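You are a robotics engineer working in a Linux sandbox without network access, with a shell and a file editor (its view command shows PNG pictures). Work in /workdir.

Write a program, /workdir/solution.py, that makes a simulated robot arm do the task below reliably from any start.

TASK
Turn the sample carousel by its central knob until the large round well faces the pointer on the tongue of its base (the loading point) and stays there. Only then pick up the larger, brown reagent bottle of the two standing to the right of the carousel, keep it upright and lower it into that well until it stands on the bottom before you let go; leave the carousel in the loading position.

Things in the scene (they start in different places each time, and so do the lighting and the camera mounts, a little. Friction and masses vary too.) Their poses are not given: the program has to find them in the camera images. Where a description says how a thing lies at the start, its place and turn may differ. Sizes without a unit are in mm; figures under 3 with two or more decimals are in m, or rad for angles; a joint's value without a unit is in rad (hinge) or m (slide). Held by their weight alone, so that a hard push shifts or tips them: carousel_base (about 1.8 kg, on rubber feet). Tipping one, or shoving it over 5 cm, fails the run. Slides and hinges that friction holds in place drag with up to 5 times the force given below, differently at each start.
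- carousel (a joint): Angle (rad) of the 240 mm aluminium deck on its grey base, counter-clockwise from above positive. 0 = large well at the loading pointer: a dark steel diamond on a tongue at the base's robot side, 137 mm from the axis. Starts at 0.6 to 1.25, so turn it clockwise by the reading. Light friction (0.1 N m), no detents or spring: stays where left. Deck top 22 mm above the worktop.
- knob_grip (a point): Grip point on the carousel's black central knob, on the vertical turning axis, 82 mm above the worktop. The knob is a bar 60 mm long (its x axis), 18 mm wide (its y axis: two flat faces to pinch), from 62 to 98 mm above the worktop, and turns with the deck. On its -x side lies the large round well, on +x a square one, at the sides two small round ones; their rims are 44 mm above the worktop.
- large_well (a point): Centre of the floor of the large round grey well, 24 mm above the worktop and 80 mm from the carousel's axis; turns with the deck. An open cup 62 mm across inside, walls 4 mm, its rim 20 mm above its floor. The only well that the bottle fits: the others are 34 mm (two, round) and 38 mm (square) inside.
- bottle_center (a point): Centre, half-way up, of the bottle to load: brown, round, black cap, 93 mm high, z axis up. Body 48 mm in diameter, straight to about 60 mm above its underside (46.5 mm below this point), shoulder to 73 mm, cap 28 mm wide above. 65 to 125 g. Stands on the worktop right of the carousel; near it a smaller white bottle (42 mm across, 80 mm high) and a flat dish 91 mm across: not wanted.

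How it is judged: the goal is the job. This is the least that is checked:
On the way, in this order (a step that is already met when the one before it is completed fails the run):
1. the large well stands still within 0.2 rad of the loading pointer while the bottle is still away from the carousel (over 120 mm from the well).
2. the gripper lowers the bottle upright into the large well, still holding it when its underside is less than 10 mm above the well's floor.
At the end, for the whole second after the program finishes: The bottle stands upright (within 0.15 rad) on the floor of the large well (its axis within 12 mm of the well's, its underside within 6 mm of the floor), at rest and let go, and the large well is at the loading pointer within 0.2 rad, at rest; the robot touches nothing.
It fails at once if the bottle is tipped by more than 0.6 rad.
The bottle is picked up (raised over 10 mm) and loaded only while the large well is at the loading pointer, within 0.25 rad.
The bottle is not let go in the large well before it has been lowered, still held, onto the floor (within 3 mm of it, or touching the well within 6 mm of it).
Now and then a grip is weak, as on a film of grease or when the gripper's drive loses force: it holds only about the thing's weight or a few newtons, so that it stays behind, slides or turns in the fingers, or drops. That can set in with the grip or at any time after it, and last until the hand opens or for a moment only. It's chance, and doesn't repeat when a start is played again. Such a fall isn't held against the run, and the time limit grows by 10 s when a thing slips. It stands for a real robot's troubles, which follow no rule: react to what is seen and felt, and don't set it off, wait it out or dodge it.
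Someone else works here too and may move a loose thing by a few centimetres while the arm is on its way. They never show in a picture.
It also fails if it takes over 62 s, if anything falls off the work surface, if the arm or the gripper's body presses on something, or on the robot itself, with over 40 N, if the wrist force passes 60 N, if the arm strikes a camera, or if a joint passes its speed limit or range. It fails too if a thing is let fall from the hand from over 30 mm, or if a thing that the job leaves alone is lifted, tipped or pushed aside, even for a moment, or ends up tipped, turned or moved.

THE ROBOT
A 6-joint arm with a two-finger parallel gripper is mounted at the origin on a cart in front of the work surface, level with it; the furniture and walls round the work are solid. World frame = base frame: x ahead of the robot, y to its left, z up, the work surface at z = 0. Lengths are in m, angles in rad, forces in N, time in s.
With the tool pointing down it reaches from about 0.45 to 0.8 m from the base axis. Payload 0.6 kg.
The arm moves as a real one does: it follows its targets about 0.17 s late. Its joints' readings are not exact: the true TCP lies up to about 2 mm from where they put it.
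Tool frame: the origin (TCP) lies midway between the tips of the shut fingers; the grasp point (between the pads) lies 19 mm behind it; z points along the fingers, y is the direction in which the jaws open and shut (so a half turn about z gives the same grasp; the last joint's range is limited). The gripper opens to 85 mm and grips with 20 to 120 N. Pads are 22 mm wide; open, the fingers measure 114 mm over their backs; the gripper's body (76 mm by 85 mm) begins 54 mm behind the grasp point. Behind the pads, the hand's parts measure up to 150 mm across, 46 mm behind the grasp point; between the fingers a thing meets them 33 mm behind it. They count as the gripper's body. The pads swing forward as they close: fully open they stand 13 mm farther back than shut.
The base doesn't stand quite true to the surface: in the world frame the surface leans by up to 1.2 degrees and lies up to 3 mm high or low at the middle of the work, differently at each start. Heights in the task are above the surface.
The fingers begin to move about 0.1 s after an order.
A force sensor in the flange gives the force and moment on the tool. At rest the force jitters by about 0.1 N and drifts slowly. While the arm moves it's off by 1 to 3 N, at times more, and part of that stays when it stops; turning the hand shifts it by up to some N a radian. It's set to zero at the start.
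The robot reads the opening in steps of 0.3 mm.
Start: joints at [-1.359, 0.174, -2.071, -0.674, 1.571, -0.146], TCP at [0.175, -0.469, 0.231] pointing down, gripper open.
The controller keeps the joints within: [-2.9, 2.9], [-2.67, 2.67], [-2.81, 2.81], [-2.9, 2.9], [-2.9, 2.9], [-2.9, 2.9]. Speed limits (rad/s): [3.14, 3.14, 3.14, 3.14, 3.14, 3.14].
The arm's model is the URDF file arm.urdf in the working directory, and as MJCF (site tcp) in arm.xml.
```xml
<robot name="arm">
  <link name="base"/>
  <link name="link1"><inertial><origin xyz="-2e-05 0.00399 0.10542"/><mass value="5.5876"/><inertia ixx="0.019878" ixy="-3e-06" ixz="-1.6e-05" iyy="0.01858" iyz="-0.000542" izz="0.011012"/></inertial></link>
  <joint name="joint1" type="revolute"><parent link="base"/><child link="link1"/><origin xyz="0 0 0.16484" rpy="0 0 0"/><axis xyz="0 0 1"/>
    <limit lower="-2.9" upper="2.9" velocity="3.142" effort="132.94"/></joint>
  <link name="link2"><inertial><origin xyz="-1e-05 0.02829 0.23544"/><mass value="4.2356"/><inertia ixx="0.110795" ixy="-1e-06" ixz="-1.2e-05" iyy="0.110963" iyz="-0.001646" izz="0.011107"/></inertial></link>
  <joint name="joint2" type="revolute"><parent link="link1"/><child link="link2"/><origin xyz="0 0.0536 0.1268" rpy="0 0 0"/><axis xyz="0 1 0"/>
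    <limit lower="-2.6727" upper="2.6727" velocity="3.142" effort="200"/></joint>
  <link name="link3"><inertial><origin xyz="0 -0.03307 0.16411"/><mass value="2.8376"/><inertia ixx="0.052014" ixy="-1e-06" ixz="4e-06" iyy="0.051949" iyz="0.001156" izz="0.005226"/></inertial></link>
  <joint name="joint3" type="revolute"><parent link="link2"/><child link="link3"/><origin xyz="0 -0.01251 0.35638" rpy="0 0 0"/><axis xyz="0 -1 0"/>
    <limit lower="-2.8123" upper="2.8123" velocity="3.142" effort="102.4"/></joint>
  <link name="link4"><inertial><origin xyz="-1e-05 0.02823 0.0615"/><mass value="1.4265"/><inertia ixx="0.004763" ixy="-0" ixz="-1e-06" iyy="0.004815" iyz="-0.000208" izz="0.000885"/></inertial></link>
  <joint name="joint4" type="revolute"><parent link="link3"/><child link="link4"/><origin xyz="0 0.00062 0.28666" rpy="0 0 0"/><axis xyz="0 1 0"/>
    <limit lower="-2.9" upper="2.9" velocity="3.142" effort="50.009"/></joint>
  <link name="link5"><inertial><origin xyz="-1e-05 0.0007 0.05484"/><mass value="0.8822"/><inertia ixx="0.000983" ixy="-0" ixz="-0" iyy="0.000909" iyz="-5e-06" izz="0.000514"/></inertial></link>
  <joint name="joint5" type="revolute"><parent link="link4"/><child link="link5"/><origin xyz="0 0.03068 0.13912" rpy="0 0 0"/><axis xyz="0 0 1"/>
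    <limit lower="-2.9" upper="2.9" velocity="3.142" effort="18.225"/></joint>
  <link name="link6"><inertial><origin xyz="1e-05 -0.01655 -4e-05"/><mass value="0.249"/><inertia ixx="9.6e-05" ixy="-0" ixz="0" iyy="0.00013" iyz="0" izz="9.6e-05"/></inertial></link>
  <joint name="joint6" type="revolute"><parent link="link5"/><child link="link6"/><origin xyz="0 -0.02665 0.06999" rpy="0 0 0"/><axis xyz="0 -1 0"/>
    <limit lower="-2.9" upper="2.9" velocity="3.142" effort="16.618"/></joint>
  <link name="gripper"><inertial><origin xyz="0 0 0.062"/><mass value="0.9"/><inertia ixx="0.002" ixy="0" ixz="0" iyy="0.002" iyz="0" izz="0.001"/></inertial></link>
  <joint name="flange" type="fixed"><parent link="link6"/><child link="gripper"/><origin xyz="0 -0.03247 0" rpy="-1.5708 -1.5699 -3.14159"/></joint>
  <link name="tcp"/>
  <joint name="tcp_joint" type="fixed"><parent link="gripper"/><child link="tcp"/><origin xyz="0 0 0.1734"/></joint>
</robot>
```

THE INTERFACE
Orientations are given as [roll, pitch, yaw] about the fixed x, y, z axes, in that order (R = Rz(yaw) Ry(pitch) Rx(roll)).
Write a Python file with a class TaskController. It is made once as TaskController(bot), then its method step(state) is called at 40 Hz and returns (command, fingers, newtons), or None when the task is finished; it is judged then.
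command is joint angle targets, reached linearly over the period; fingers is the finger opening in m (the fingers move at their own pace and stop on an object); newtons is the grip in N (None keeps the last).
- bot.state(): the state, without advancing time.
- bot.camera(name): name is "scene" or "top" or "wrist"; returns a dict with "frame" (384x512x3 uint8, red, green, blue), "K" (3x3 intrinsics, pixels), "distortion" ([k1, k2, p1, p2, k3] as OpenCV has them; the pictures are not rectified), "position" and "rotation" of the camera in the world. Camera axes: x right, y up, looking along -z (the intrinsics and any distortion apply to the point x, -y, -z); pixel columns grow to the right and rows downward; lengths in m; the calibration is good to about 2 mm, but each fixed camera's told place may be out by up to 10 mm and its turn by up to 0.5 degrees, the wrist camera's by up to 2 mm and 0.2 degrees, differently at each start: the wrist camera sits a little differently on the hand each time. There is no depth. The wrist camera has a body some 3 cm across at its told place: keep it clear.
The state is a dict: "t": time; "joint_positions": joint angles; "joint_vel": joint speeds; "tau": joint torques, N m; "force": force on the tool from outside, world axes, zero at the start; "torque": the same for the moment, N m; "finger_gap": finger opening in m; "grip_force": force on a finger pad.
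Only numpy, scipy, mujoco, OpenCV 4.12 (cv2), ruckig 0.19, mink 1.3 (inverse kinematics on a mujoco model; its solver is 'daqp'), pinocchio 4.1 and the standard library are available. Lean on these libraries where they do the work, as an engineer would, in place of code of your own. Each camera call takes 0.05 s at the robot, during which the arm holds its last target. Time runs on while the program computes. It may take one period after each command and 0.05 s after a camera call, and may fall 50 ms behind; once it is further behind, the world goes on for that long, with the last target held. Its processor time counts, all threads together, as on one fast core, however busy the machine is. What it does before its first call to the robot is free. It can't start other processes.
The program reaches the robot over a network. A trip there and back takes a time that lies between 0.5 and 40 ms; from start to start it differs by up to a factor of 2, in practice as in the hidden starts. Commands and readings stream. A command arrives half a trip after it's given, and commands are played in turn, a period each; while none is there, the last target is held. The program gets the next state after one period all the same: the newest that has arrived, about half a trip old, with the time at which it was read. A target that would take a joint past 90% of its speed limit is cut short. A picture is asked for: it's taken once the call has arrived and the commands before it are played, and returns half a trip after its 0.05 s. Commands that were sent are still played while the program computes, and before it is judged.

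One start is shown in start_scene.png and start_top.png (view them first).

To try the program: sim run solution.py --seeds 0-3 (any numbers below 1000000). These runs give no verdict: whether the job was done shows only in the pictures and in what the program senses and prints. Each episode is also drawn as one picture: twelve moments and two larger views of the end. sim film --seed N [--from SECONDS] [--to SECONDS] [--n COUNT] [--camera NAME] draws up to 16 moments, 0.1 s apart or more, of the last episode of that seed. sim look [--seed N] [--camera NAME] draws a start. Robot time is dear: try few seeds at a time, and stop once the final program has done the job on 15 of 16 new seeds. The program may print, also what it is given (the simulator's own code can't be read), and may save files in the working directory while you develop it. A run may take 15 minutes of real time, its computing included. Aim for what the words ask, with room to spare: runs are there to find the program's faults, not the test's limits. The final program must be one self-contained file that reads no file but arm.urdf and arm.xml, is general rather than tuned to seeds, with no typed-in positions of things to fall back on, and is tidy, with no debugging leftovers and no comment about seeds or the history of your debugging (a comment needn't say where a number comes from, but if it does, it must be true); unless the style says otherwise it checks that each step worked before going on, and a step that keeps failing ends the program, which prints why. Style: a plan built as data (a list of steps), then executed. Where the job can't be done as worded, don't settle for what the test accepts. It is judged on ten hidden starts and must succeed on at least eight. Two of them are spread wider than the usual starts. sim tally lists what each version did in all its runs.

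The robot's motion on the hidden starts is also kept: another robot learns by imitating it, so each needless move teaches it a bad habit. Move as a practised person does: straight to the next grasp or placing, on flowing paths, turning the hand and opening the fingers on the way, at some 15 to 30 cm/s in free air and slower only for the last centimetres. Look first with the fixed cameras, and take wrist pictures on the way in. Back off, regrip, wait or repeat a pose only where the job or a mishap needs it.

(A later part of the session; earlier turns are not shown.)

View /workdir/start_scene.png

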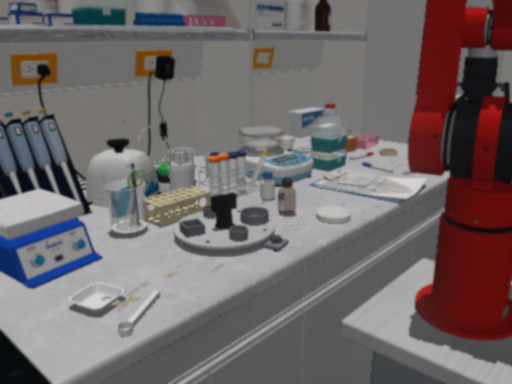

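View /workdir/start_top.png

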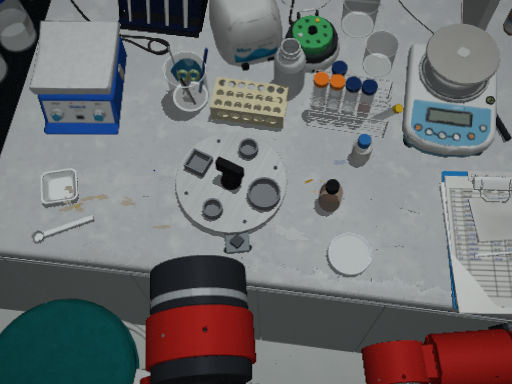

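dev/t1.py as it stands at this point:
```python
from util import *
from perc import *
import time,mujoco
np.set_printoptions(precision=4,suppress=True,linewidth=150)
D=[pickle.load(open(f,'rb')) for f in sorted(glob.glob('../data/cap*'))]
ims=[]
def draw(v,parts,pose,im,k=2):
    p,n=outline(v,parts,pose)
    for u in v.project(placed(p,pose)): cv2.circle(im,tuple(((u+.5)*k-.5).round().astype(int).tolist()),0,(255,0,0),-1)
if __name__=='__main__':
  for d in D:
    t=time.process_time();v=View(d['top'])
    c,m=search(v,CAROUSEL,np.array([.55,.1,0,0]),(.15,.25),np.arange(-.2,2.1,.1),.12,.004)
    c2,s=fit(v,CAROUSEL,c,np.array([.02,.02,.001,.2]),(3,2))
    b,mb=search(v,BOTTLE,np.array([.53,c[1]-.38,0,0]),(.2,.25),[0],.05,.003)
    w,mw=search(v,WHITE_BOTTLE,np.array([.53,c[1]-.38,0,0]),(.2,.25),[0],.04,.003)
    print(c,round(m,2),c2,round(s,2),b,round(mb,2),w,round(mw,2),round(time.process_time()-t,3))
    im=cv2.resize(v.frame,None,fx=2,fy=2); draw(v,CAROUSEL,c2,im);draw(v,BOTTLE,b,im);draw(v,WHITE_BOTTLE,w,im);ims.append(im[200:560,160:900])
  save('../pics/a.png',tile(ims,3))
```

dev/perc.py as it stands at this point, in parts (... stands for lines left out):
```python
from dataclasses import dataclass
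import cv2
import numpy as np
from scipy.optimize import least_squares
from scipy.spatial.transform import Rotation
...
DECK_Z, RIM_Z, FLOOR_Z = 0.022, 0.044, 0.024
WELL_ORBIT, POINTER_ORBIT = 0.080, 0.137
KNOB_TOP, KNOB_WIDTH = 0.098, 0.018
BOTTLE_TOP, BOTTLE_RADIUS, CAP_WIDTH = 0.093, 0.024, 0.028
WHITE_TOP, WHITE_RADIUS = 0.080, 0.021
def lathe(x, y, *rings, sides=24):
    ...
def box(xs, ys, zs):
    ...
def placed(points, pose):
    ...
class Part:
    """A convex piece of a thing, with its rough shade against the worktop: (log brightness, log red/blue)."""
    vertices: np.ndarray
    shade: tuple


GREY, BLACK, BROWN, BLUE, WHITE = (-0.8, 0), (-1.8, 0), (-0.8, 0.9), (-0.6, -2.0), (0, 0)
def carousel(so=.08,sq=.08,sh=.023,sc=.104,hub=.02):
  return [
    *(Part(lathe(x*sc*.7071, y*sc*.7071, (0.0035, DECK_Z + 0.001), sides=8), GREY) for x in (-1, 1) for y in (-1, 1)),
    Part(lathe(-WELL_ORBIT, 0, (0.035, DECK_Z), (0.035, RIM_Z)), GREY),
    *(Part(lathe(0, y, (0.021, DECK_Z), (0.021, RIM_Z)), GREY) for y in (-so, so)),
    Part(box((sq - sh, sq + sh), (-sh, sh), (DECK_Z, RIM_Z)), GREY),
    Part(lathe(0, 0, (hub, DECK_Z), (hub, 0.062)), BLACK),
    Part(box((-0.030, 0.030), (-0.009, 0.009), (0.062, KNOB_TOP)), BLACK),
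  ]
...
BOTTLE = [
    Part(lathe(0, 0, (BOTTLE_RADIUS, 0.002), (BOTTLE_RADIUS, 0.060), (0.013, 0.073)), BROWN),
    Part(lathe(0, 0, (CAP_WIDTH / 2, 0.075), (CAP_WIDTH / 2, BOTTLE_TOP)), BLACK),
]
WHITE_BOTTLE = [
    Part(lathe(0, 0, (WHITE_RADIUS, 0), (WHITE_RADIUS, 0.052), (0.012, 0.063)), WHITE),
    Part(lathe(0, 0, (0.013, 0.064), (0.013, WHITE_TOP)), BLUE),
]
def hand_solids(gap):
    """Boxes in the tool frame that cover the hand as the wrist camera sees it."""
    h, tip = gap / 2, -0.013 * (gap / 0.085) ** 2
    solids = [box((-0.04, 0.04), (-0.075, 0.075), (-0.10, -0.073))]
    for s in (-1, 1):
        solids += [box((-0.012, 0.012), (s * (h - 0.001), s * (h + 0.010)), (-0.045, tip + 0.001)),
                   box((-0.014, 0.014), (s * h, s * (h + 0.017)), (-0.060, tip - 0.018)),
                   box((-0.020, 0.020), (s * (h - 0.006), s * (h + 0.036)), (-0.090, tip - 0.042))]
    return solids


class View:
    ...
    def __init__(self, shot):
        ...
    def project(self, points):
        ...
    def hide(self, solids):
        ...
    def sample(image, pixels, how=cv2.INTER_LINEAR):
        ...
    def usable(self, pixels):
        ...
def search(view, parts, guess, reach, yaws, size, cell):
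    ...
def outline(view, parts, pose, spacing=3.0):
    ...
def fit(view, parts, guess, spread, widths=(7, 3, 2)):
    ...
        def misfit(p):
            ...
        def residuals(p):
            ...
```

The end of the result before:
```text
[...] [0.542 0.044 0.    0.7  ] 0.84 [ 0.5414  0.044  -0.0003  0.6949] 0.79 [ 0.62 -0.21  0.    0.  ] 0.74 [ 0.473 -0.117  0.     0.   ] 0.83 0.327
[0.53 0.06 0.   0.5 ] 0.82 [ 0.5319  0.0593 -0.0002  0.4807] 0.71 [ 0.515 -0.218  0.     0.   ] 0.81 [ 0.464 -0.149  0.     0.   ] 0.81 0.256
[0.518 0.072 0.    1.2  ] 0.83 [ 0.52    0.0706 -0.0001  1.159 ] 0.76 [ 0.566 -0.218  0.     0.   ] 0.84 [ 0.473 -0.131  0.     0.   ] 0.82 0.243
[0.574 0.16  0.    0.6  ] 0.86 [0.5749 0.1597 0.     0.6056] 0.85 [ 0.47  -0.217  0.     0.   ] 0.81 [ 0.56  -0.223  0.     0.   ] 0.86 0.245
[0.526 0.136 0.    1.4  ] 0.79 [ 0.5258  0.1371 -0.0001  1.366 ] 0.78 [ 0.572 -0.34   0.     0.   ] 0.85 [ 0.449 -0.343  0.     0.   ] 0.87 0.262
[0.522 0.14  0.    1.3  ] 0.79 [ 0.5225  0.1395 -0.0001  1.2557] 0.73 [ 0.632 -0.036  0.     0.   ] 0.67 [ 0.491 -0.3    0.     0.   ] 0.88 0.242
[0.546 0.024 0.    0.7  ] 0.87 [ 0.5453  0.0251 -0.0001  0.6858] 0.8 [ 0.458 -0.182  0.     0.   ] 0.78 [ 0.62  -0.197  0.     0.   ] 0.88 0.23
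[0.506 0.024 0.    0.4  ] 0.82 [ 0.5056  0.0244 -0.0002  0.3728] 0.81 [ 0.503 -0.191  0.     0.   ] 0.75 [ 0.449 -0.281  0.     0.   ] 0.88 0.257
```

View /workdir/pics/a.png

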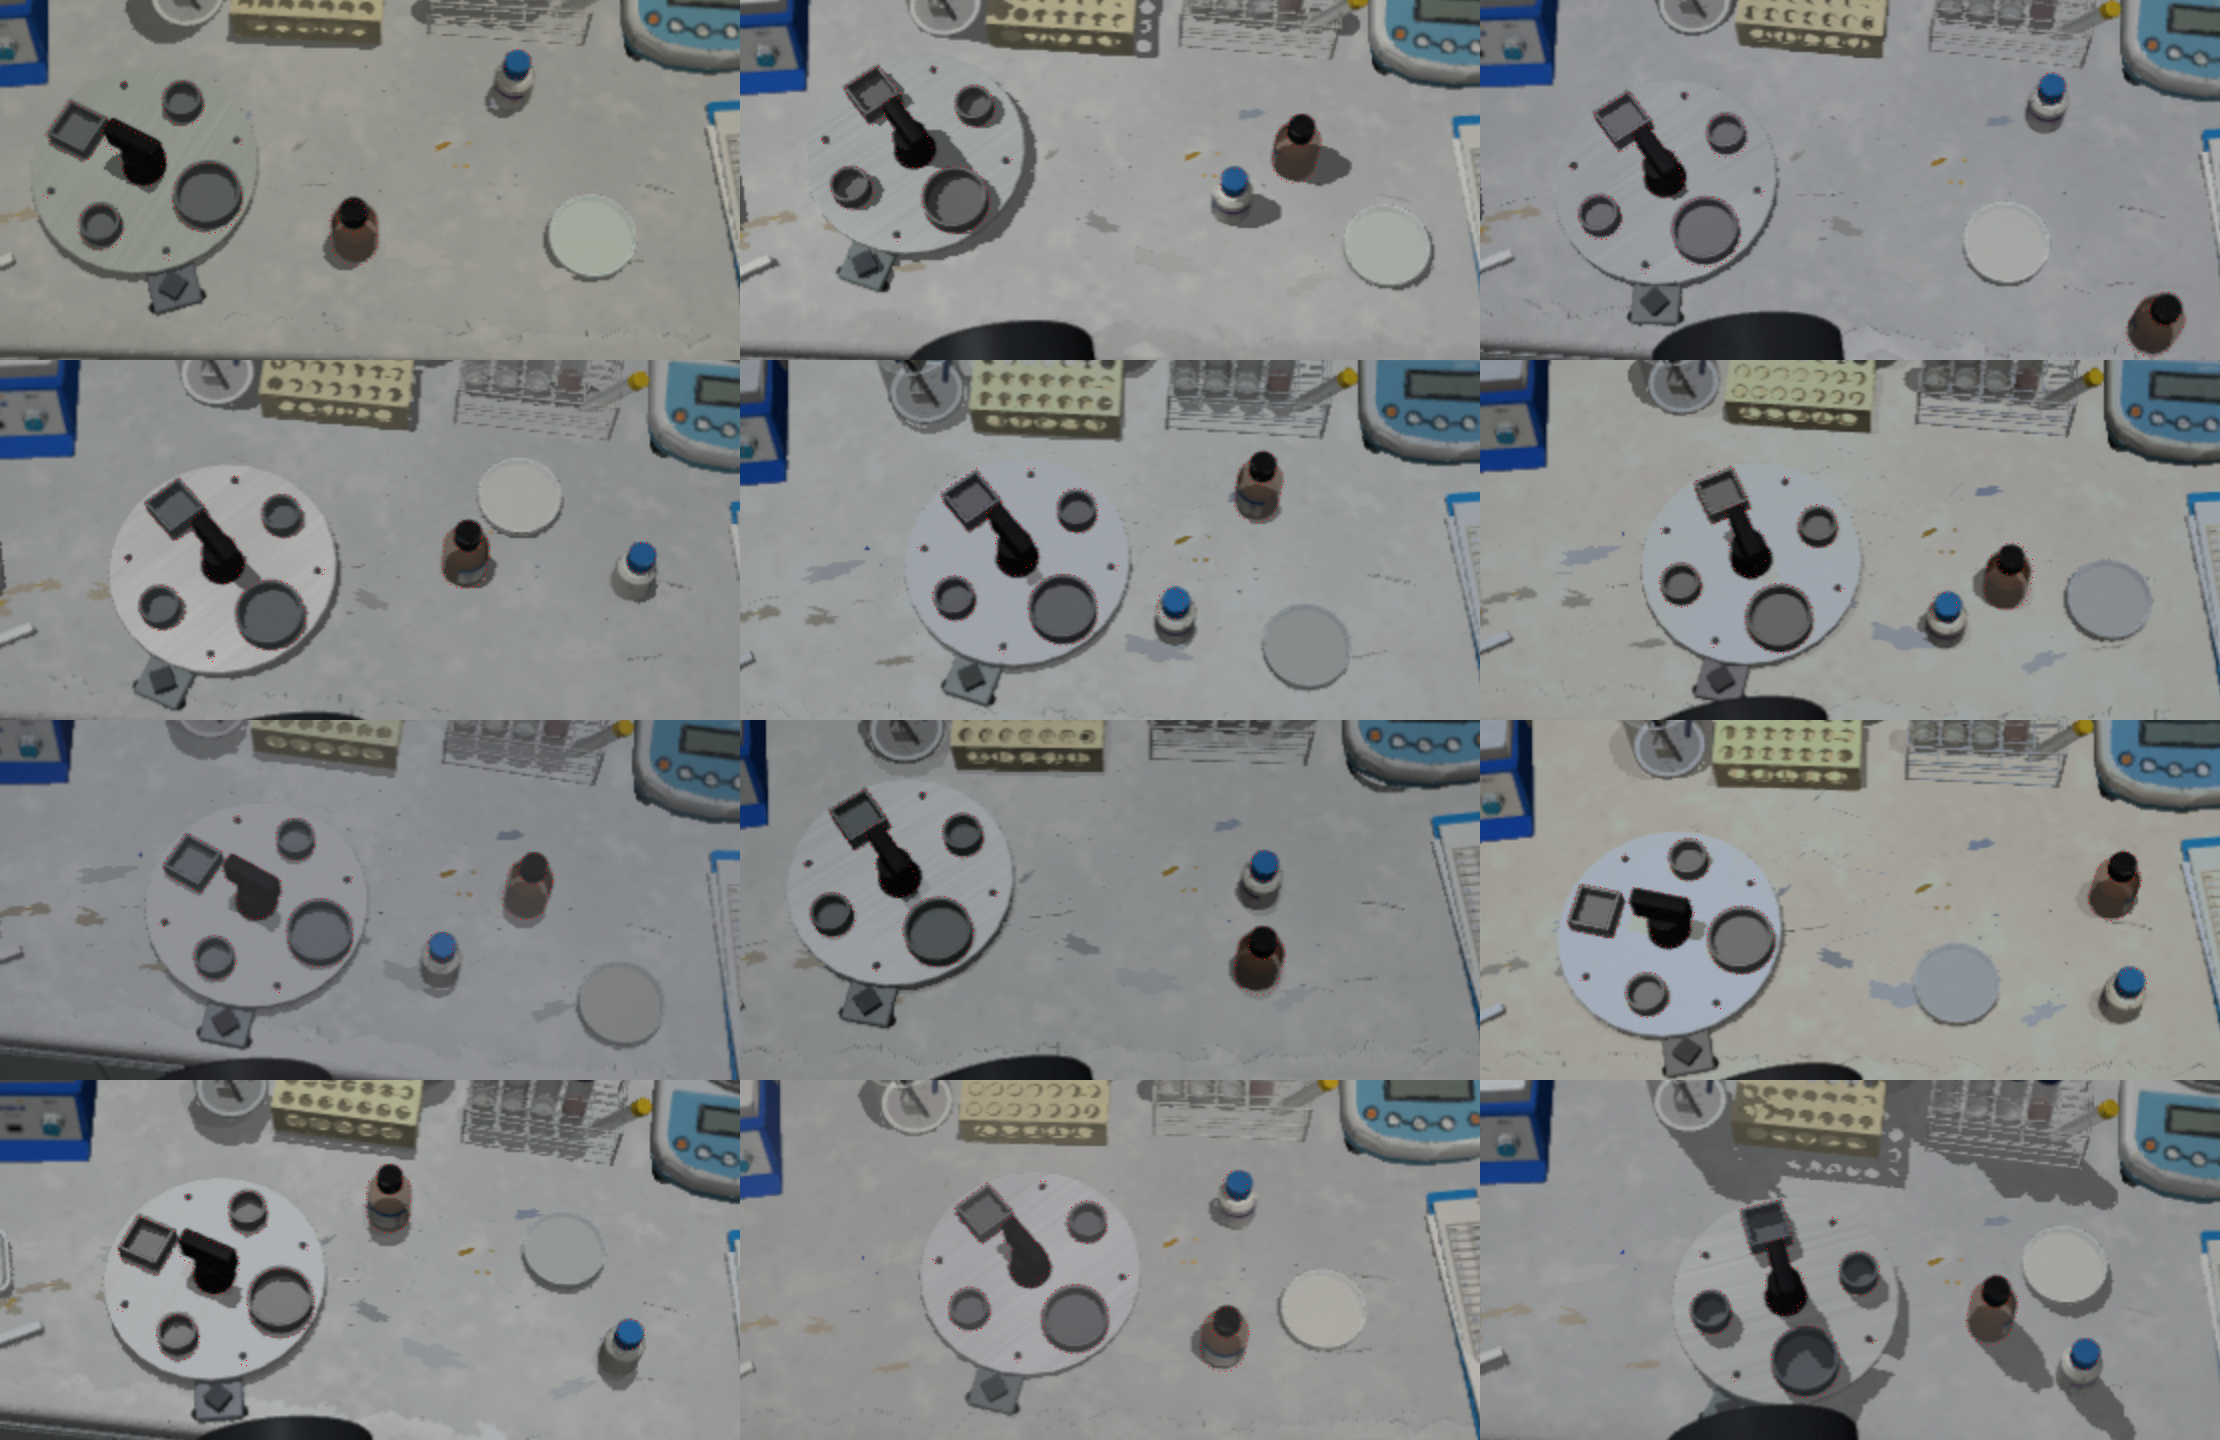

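```bash
cd /workdir/dev; cat > t2.py <<'E'
from t1 import *
def draw(v,parts,pose,im,k=2):
    p,n=outline(v,parts,pose)
    for u in v.project(placed(p,pose)): cv2.circle(im,tuple(((u+.5)*k-.5).round().astype(int).tolist()),1,(255,0,0),-1)
MR=np.array([[-0.001, -0.951, -0.309], [1.0, -0.001, 0.0], [-0.001, -0.309, 0.951]]);MP=np.array([.0791,-.0011,-.1417])
def wv(p):
    v=View(p); R=v.axes@MR.T; P=v.eye-R@MP
    v.hide([s@R.T+P for s in hand_solids(p['st']['finger_gap'])]); return v
if __name__=='__main__':
 ims=[];pl=[]
 for f in sorted(glob.glob('../data/fly*')):
    pics=pickle.load(open(f,'rb'))[1]; v=View(pics[0])
    c0,m=search(v,CAROUSEL,np.array([.55,.1,0,0]),(.15,.25),np.arange(-.2,2.1,.1),.12,.004)
    b0,mb=search(v,BOTTLE,np.array([.53,c0[1]-.38,0,0]),(.2,.25),[0],.05,.003)
    print('top',c0,b0)
    for i,p in enumerate(pics):
        if p['name']!='wrist':continue
        t=time.process_time(); v=wv(p)
        c,m=search(v,CAROUSEL,c0,.06,c0[3]+np.array([-.1,0,.1]),.11,.004)
        t1=time.process_time()
        c,s=fit(v,CAROUSEL,c,np.array([.02,.02,.01,.2]));t2=time.process_time()
        b,mb=search(v,BOTTLE,b0,.06,[0],.055,.002)
        b,sb=fit(v,BOTTLE,b,np.array([.02,.02,.005,.2]));t3=time.process_time()
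        print(i,c,round(m,2),round(s,2),b[:3],round(mb,2),round(sb,2),np.round([t1-t,t2-t1,t3-t2],3))
        if i in(4,7,9,13,16):
            im=v.frame.copy(); im[v.clear==0,1]+=50
            im=cv2.resize(im,None,fx=2,fy=2); draw(v,CAROUSEL,c,im);draw(v,BOTTLE,b,im);ims.append(im)
        if i in (4,5,12):
            gx,gy=np.mgrid[.19:-.19:-.0006,.19:-.19:-.0006]
            o=v.sample(v.frame,v.project(placed(np.dstack([gx,gy,gx*0+.022]),[*c[:3],0]))); pl.append(o)
 save('../pics/a.png',tile([ims[i] for i in (1,2,4,8,9,14)],2));save('../pics/b.png',tile(pl,3))
E
python t2.py
```

View /workdir/pics/a.png

View /workdir/pics/b.png

```text
top [0.53  0.156 0.    0.7  ] [ 0.407 -0.365  0.     0.   ]
2 [0.5324 0.1583 0.001  0.7017] 0.0 1.0 [ 0.3926 -0.3356 -0.004 ] 0.79 0.83 [0.003 0.015 0.026]
3 [ 0.533   0.1665 -0.0134  0.7206] 0.55 0.59 [ 0.3941 -0.3325 -0.0032] 0.56 0.8 [0.017 0.016 0.022]
4 [ 0.5319  0.1615 -0.0042  0.721 ] 0.74 0.69 [ 0.407 -0.365  0.   ] 0.0 0.0 [0.016 0.021 0.002]
5 [ 0.5319  0.161  -0.0033  0.7161] 0.65 0.73 [ 0.407 -0.365  0.   ] 0.0 0.0 [0.019 0.033 0.002]
6 [ 0.5319  0.1611 -0.003   0.7194] 0.75 0.77 [ 0.407 -0.365  0.   ] 0.0 0.0 [0.017 0.022 0.002]
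7 [ 0.5325  0.1611 -0.0024  0.7183] 0.73 0.74 [ 0.407 -0.365  0.   ] 0.0 0.0 [0.017 0.022 0.002]
8 [ 0.5318  0.1608 -0.0024  0.7199] 0.76 0.73 [ 0.407 -0.365  0.   ] 0.0 0.0 [0.017 0.017 0.002]
9 [ 0.5315  0.1608 -0.0039  0.7195] 0.62 0.69 [ 0.407 -0.365  0.   ] 0.0 0.0 [0.016 0.019 0.002]
12 [ 0.5319  0.1609 -0.0029  0.7227] 0.74 0.71 [ 0.407 -0.365  0.   ] 0.0 0.0 [0.016 0.02  0.002]
13 [ 0.4823  0.1011 -0.0101  0.7839] 0.17 0.11 [ 0.3968 -0.3307 -0.0011] 0.57 0.69 [0.016 0.016 0.027]
14 [0.53  0.156 0.    0.7  ] 0.0 0.0 [ 0.3952 -0.3361 -0.0039] 0.7 0.83 [0.002 0.002 0.025]
15 [0.53  0.156 0.    0.7  ] 0.0 0.0 [ 0.3945 -0.3378 -0.0055] 0.69 0.92 [0.002 0.002 0.025]
16 [0.53  0.156 0.    0.7  ] 0.0 0.0 [ 0.3945 -0.3378 -0.0054] 0.65 0.76 [0.002 0.002 0.019]
top [0.53 0.06 0.   0.5 ] [ 0.515 -0.218  0.     0.   ]
2 [ 0.4648 -0.0055  0.0165  0.6511] 0.11 0.1 [ 0.5176 -0.2161 -0.0031] 0.57 0.91 [0.017 0.023 0.024]
3 [ 0.5359  0.0636 -0.0091  0.494 ] 0.73 0.51 [ 0.5187 -0.2145 -0.0036] 0.79 0.92 [0.017 0.017 0.037]
4 [ 0.5359  0.0619 -0.0087  0.4833] 0.76 0.57 [ 0.5199 -0.2131 -0.0036] 0.75 0.97 [0.02  0.016 0.024]
5 [ 0.535   0.0614 -0.0127  0.4838] 0.75 0.55 [ 0.5297 -0.1775 -0.0008] 0.5 0.28 [0.016 0.017 0.018]
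6 [ 0.5342  0.0609 -0.0143  0.4897] 0.75 0.52 [ 0.515 -0.218  0.   ] 0.0 0.0 [0.016 0.021 0.002]
7 [ 0.5352  0.0617 -0.001   0.4855] 0.73 0.69 [ 0.515 -0.218  0.   ] 0.0 0.0 [0.016 0.022 0.002]
8 [ 0.5344  0.0606 -0.0027  0.4838] 0.74 0.62 [ 0.5202 -0.2121 -0.0015] 0.0 1.0 [0.016 0.016 0.011]
9 [ 0.5345  0.0603 -0.002   0.4833] 0.69 0.66 [ 0.515 -0.218  0.   ] 0.0 0.0 [0.016 0.017 0.002]
12 [ 0.5348  0.0601 -0.0063  0.485 ] 0.74 0.51 [ 0.525  -0.1506  0.0014] 0.22 0.17 [0.015 0.02  0.021]
13 [ 0.5345  0.062  -0.0066  0.4889] 0.81 0.52 [ 0.5194 -0.2166 -0.0089] 0.75 0.95 [0.015 0.021 0.026]
14 [ 0.5347  0.0618 -0.0017  0.4842] 0.61 0.67 [ 0.5198 -0.2155 -0.0068] 0.73 0.98 [0.016 0.015 0.022]
15 [ 0.5337  0.0649 -0.0076  0.4945] 0.28 0.64 [ 0.5195 -0.2154 -0.0087] 0.75 0.97 [0.016 0.015 0.019]
16 [ 0.5355  0.0618 -0.0013  0.4771] 0.0 0.86 [ 0.5196 -0.2154 -0.0088] 0.75 0.97 [0.002 0.014 0.018]
top [0.542 0.044 0.    0.7  ] [ 0.62 -0.21  0.    0.  ]
2 [ 0.4816 -0.0149 -0.005   0.6565] 0.13 0.11 [ 0.62 -0.21  0.  ] 0.0 0.0 [0.018 0.017 0.002]
3 [ 0.5496  0.0472 -0.009   0.691 ] 0.69 0.54 [ 0.56  -0.264  0.   ] 0.21 0.0 [0.016 0.015 0.009]
4 [ 0.5502  0.0446 -0.0068  0.7125] 0.76 0.53 [ 0.6344 -0.2119 -0.0051] 0.81 0.94 [0.016 0.019 0.021]
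5 [ 0.55    0.0443 -0.0016  0.701 ] 0.78 0.84 [ 0.6345 -0.2121 -0.0041] 0.81 0.93 [0.017 0.014 0.019]
6 [ 0.5502  0.0437 -0.0049  0.7051] 0.79 0.61 [ 0.6266 -0.1427 -0.0006] 0.34 0.21 [0.015 0.027 0.029]
7 [ 0.5507  0.0444 -0.0015  0.705 ] 0.77 0.75 [ 0.62 -0.21  0.  ] 0.0 0.0 [0.015 0.016 0.002]
8 [ 0.55    0.0441 -0.0026  0.7032] 0.8 0.67 [ 0.588 -0.208  0.   ] 0.11 0.0 [0.017 0.015 0.009]
9 [ 0.5498  0.044  -0.0014  0.7026] 0.74 0.74 [ 0.62 -0.21  0.  ] 0.0 0.0 [0.02  0.02  0.002]
12 [ 0.5496  0.0443 -0.0019  0.7005] 0.78 0.74 [ 0.6074 -0.1512  0.0023] 0.54 0.18 [0.019 0.021 0.025]
13 [ 0.5496  0.0451 -0.0032  0.7035] 0.82 0.69 [ 0.6339 -0.213  -0.006 ] 0.84 0.87 [0.018 0.017 0.021]
14 [ 0.5488  0.0456 -0.0024  0.7028] 0.67 0.67 [ 0.6331 -0.2118 -0.0057] 0.79 0.96 [0.018 0.018 0.02 ]
15 [ 0.6015 -0.0182  0.0029  0.7965] 0.4 0.15 [ 0.6329 -0.2111 -0.0046] 0.82 0.93 [0.018 0.032 0.021]
16 [ 0.5502  0.049  -0.0036  0.6716] 0.0 0.91 [ 0.6331 -0.2113 -0.0045] 0.84 0.92 [0.002 0.021 0.017]
```

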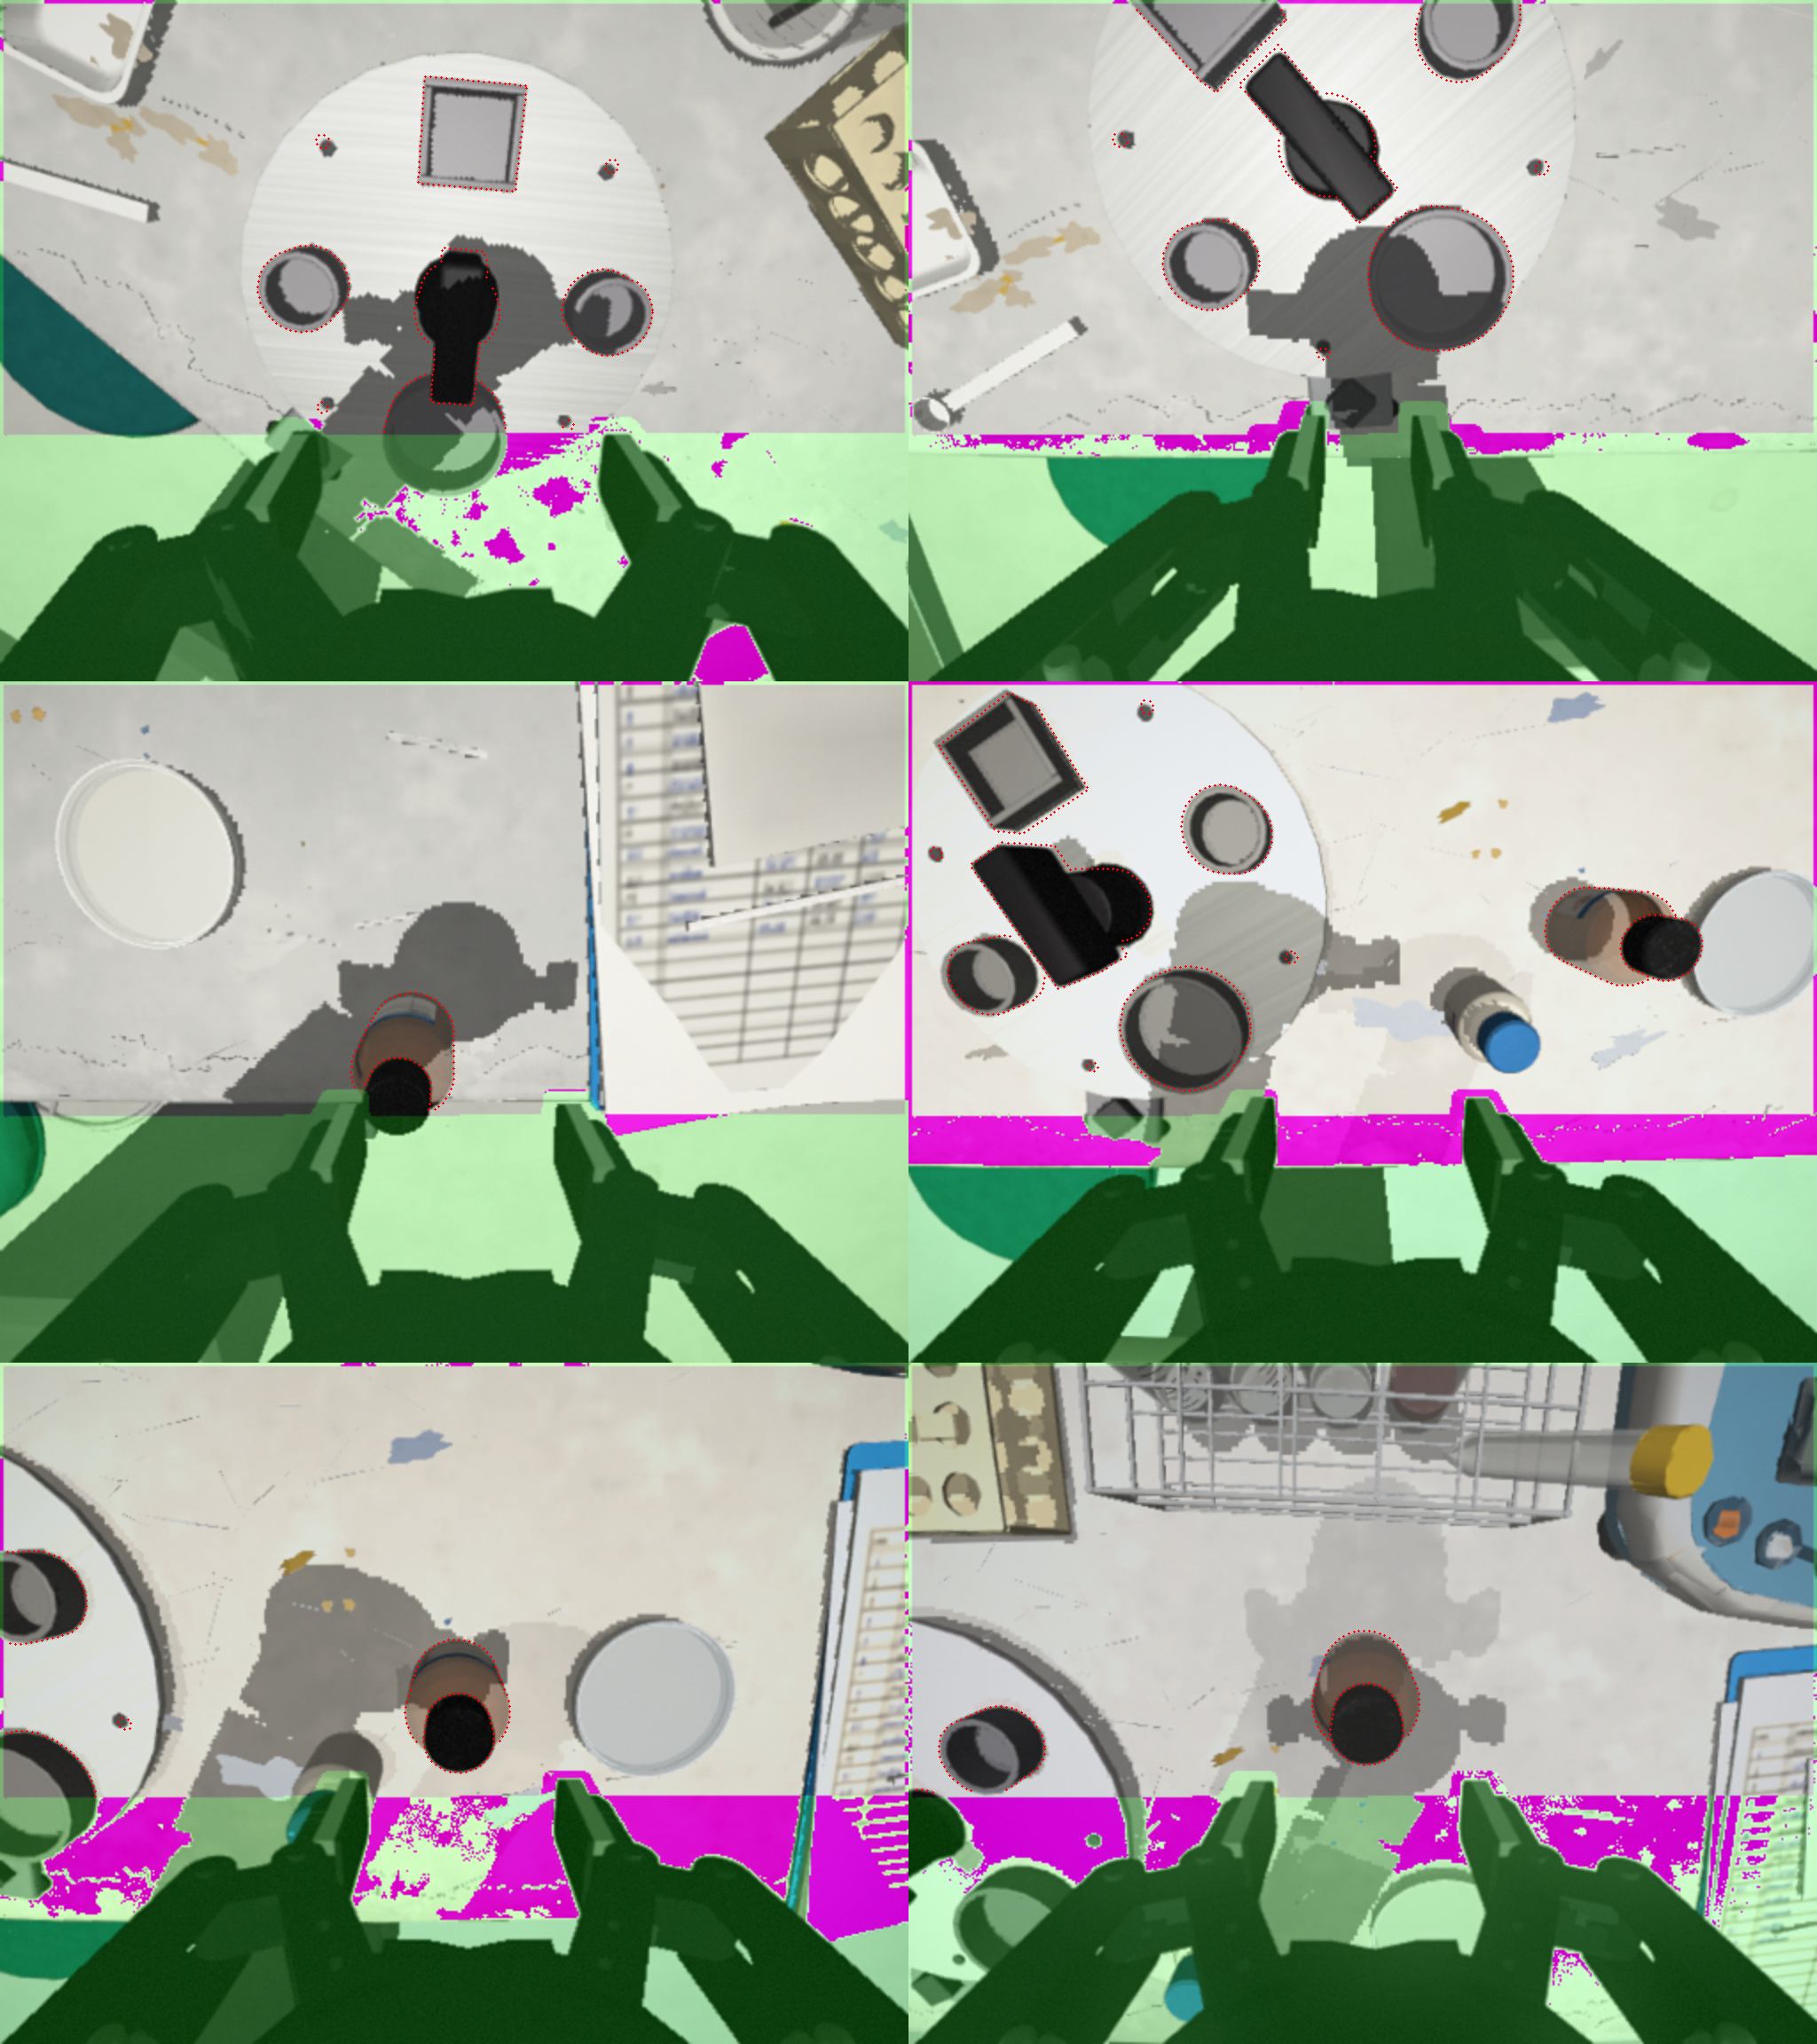

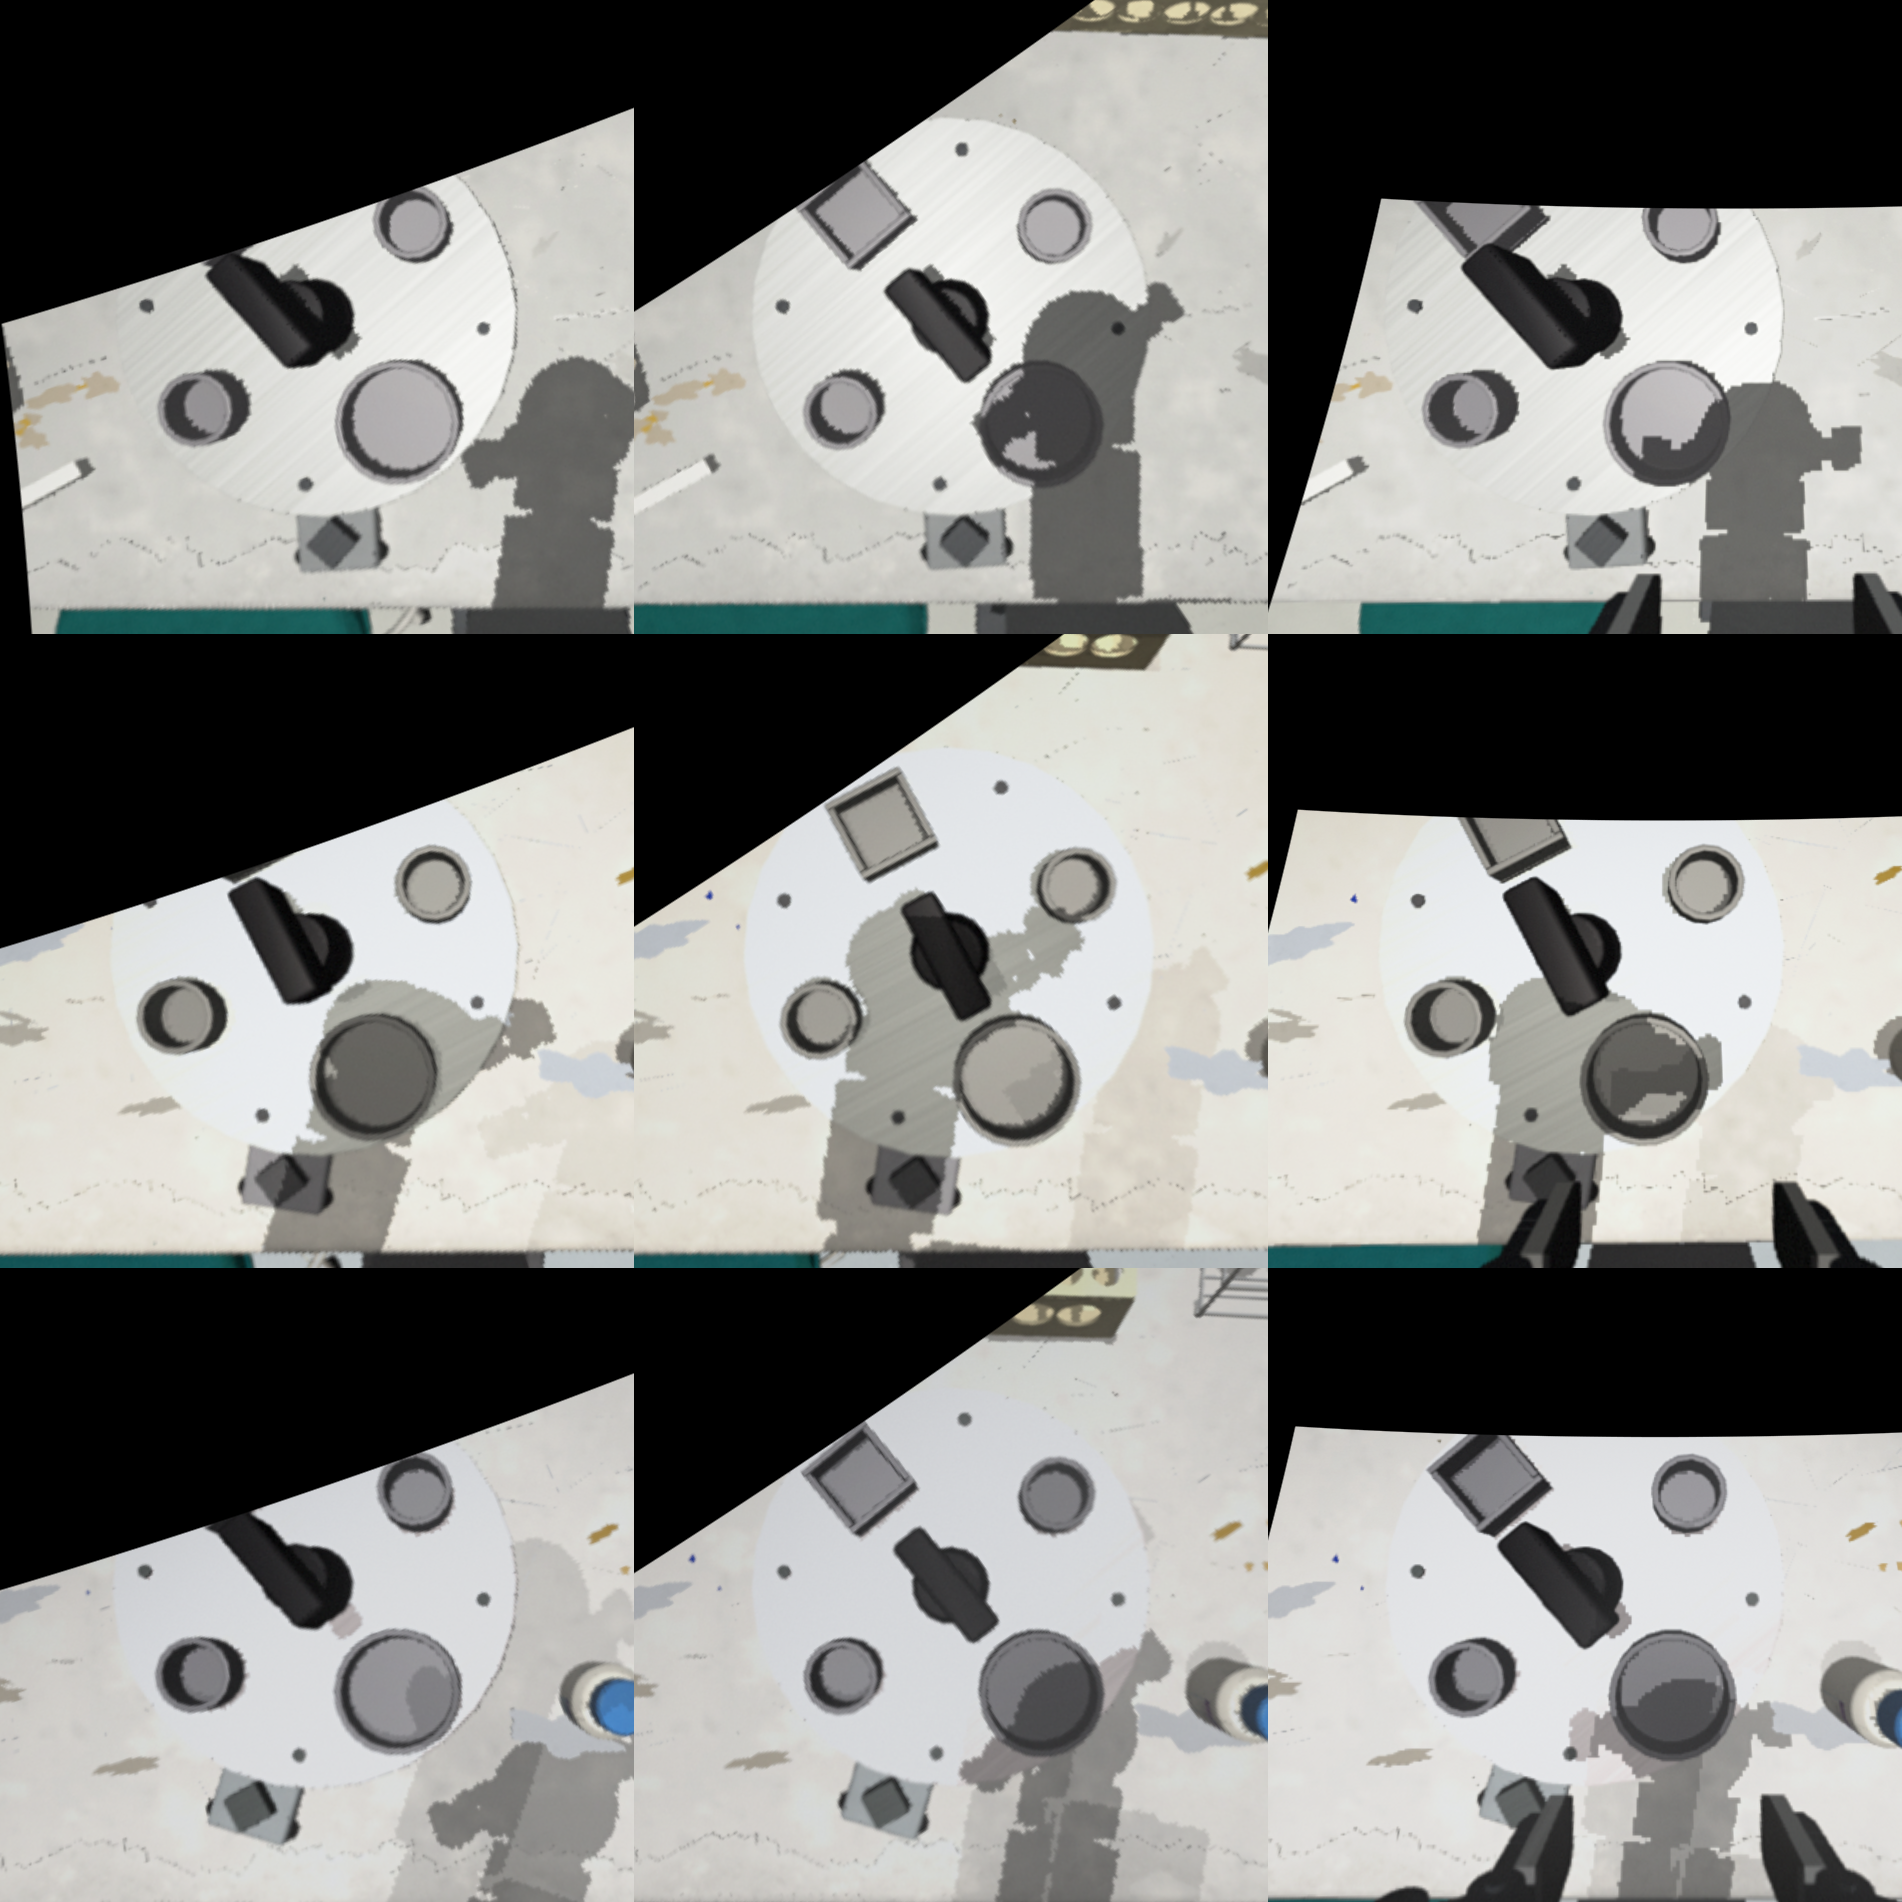

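```bash
cd /workdir/dev; sed -i 's/box((-0.04, 0.04), (-0.075, 0.075), (-0.10, -0.073))/box((-0.015, 0.015), (-0.075, 0.075), (-0.10, -0.073))/; s/sc=.104,hub=.02/sc=.1,hub=.019/' perc.py
cat > t3.py <<'E'
from t2 import *
from scipy.optimize import minimize
runs=[]
for f in sorted(glob.glob('../data/fly*')):
    pics=pickle.load(open(f,'rb'))[1]; v=View(pics[0])
    c0,m=search(v,CAROUSEL,np.array([.55,.1,0,0]),(.15,.25),np.arange(-.2,2.1,.1),.12,.004)
    V=[wv(pics[i]) for i in (4,5,6,7,8,9,12,13)]
    c,m=search(V[3],CAROUSEL,c0,.06,c0[3]+np.array([-.1,0,.1]),.11,.004); c,s=fit(V[3],CAROUSEL,c,np.array([.02,.02,.01,.2]))
    runs.append([V,c])
def model(p):
    sc,sr,lr,so,smr,sq,sh,hub,hz,kl,kw,kz=p
    return [*(Part(lathe(x*sc*.7071, y*sc*.7071, (sr, DECK_Z + 0.001), sides=12), GREY) for x in (-1, 1) for y in (-1, 1)),
    Part(lathe(-WELL_ORBIT, 0, (lr, DECK_Z), (lr, RIM_Z)), GREY),
    *(Part(lathe(0, y, (smr, DECK_Z), (smr, RIM_Z)), GREY) for y in (-so, so)),
    Part(box((sq - sh, sq + sh), (-sh, sh), (DECK_Z, RIM_Z)), GREY),
    Part(lathe(0, 0, (hub, DECK_Z), (hub, hz)), BLACK),
    Part(box((-kl, kl), (-kw, kw), (0.062, kz)), BLACK)]
def sc(parts,v,pose):
    pts,n=outline(v,parts,pose,1.5); px=v.project(placed(pts,pose))
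    pr=v.sample(v.grey,px[:,None]+n[:,None]*np.array([-.7,.7])[:,None]); return np.mean(np.clip((pr[:,1]-pr[:,0])/(pr.sum(1)+24),0,.4))
p=np.array([.1,.004,.035,.08,.021,.08,.023,.019,.062,.03,.009,.098])
tot=lambda p:sum(sc(model(p),v,c) for V,c in runs for v in V)
for it in range(3):
    M=model(p)
    for r in runs:
        S=np.array([.001,.001,.001,.01]);c=r[1]
        r[1]=c+S*minimize(lambda d:-sum(sc(M,v,c+d*S) for v in r[0]),np.zeros(4),method='Nelder-Mead',options=dict(initial_simplex=np.r_[np.zeros((1,4)),np.eye(4)],xatol=.05,fatol=1e-3)).x
    for k in range(len(p)):
        ds=np.arange(-6,7)*.00025; p[k]+=ds[np.argmax([tot(p+np.eye(len(p))[k]*d) for d in ds])]
    print(p*1e3,[r[1] for r in runs])
M=model(p)
for V,c in runs:
    for v in V:
        q,s=fit(v,M,c+[.002,-.002,.004,.03],np.array([.02,.02,.01,.2]));print((q-c)*1e3,round(s,2))
E
python t3.py
```

```text
[100.     4.    34.75  80.5   20.5   80.    23.    20.5   60.5   28.5    8.25  96.75] [array([ 0.532 ,  0.1611, -0.0021,  0.719 ]), array([ 0.5346,  0.0612, -0.0017,  0.4842]), array([ 0.5498,  0.0442, -0.001 ,  0.702 ])]
[100.     3.75  34.5   80.25  20.5   80.25  23.    22.    59.    29.     8.25  96.25] [array([ 0.5318,  0.1611, -0.002 ,  0.7191]), array([ 0.5346,  0.061 , -0.0019,  0.4832]), array([ 0.5499,  0.0442, -0.0009,  0.7018])]
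[100.     3.75  34.5   80.25  20.5   80.25  23.    22.    57.5   29.     8.25  96.  ] [array([ 0.5318,  0.161 , -0.0018,  0.7198]), array([ 0.5346,  0.061 , -0.0019,  0.4835]), array([ 0.5499,  0.0443, -0.0006,  0.7019])]
[-0.3123  0.2235 -0.0955  2.6745] 0.91
[ 0.0365  0.0474 -0.2805 -0.3797] 0.87
[ 0.2463 -0.0464 -0.5038 -1.9561] 0.84
[ 0.6757  0.0479 -0.4166 -2.3964] 0.81
[-0.2128 -0.1039 -0.2026  0.287 ] 0.8
[-0.0467 -0.1876 -0.8578 -0.6558] 0.74
[-0.2562 -0.0557 -0.0739  2.0284] 0.85
[-0.4731  1.8123 -2.314  14.5632] 0.76
[ 0.4516 -0.0878  0.8885 -3.2043] 0.89
[ 0.776   0.6194 -1.3482 -1.2483] 0.69
[ 0.3324  0.8981 -0.2206  3.3172] 0.67
[0.4982 0.887  0.7115 0.8295] 0.84
[-0.319  -0.4808 -0.1818  0.2926] 0.8
[-0.2048 -0.4639  0.6263  0.3537] 0.73
[-0.123  -0.5633  0.6326 -2.1618] 0.82
[-0.048  -0.2892  0.4807 -0.1582] 0.92
[-0.122   0.0449  0.548   0.105 ] 0.83
[-0.037   0.1909 -0.4141 -1.1367] 0.88
[ 0.2322  0.0983 -0.2159  1.6205] 0.86
[ 0.6032  0.1031 -0.4378  2.3219] 0.79
[-0.2225 -0.2193 -0.7217  0.1465] 0.87
[-0.1097 -0.1647 -0.2905  0.236 ] 0.77
[-0.2408 -0.0387 -0.6846 -1.8502] 0.86
[-0.4386  0.1112  0.1203 -3.9209] 0.85
```

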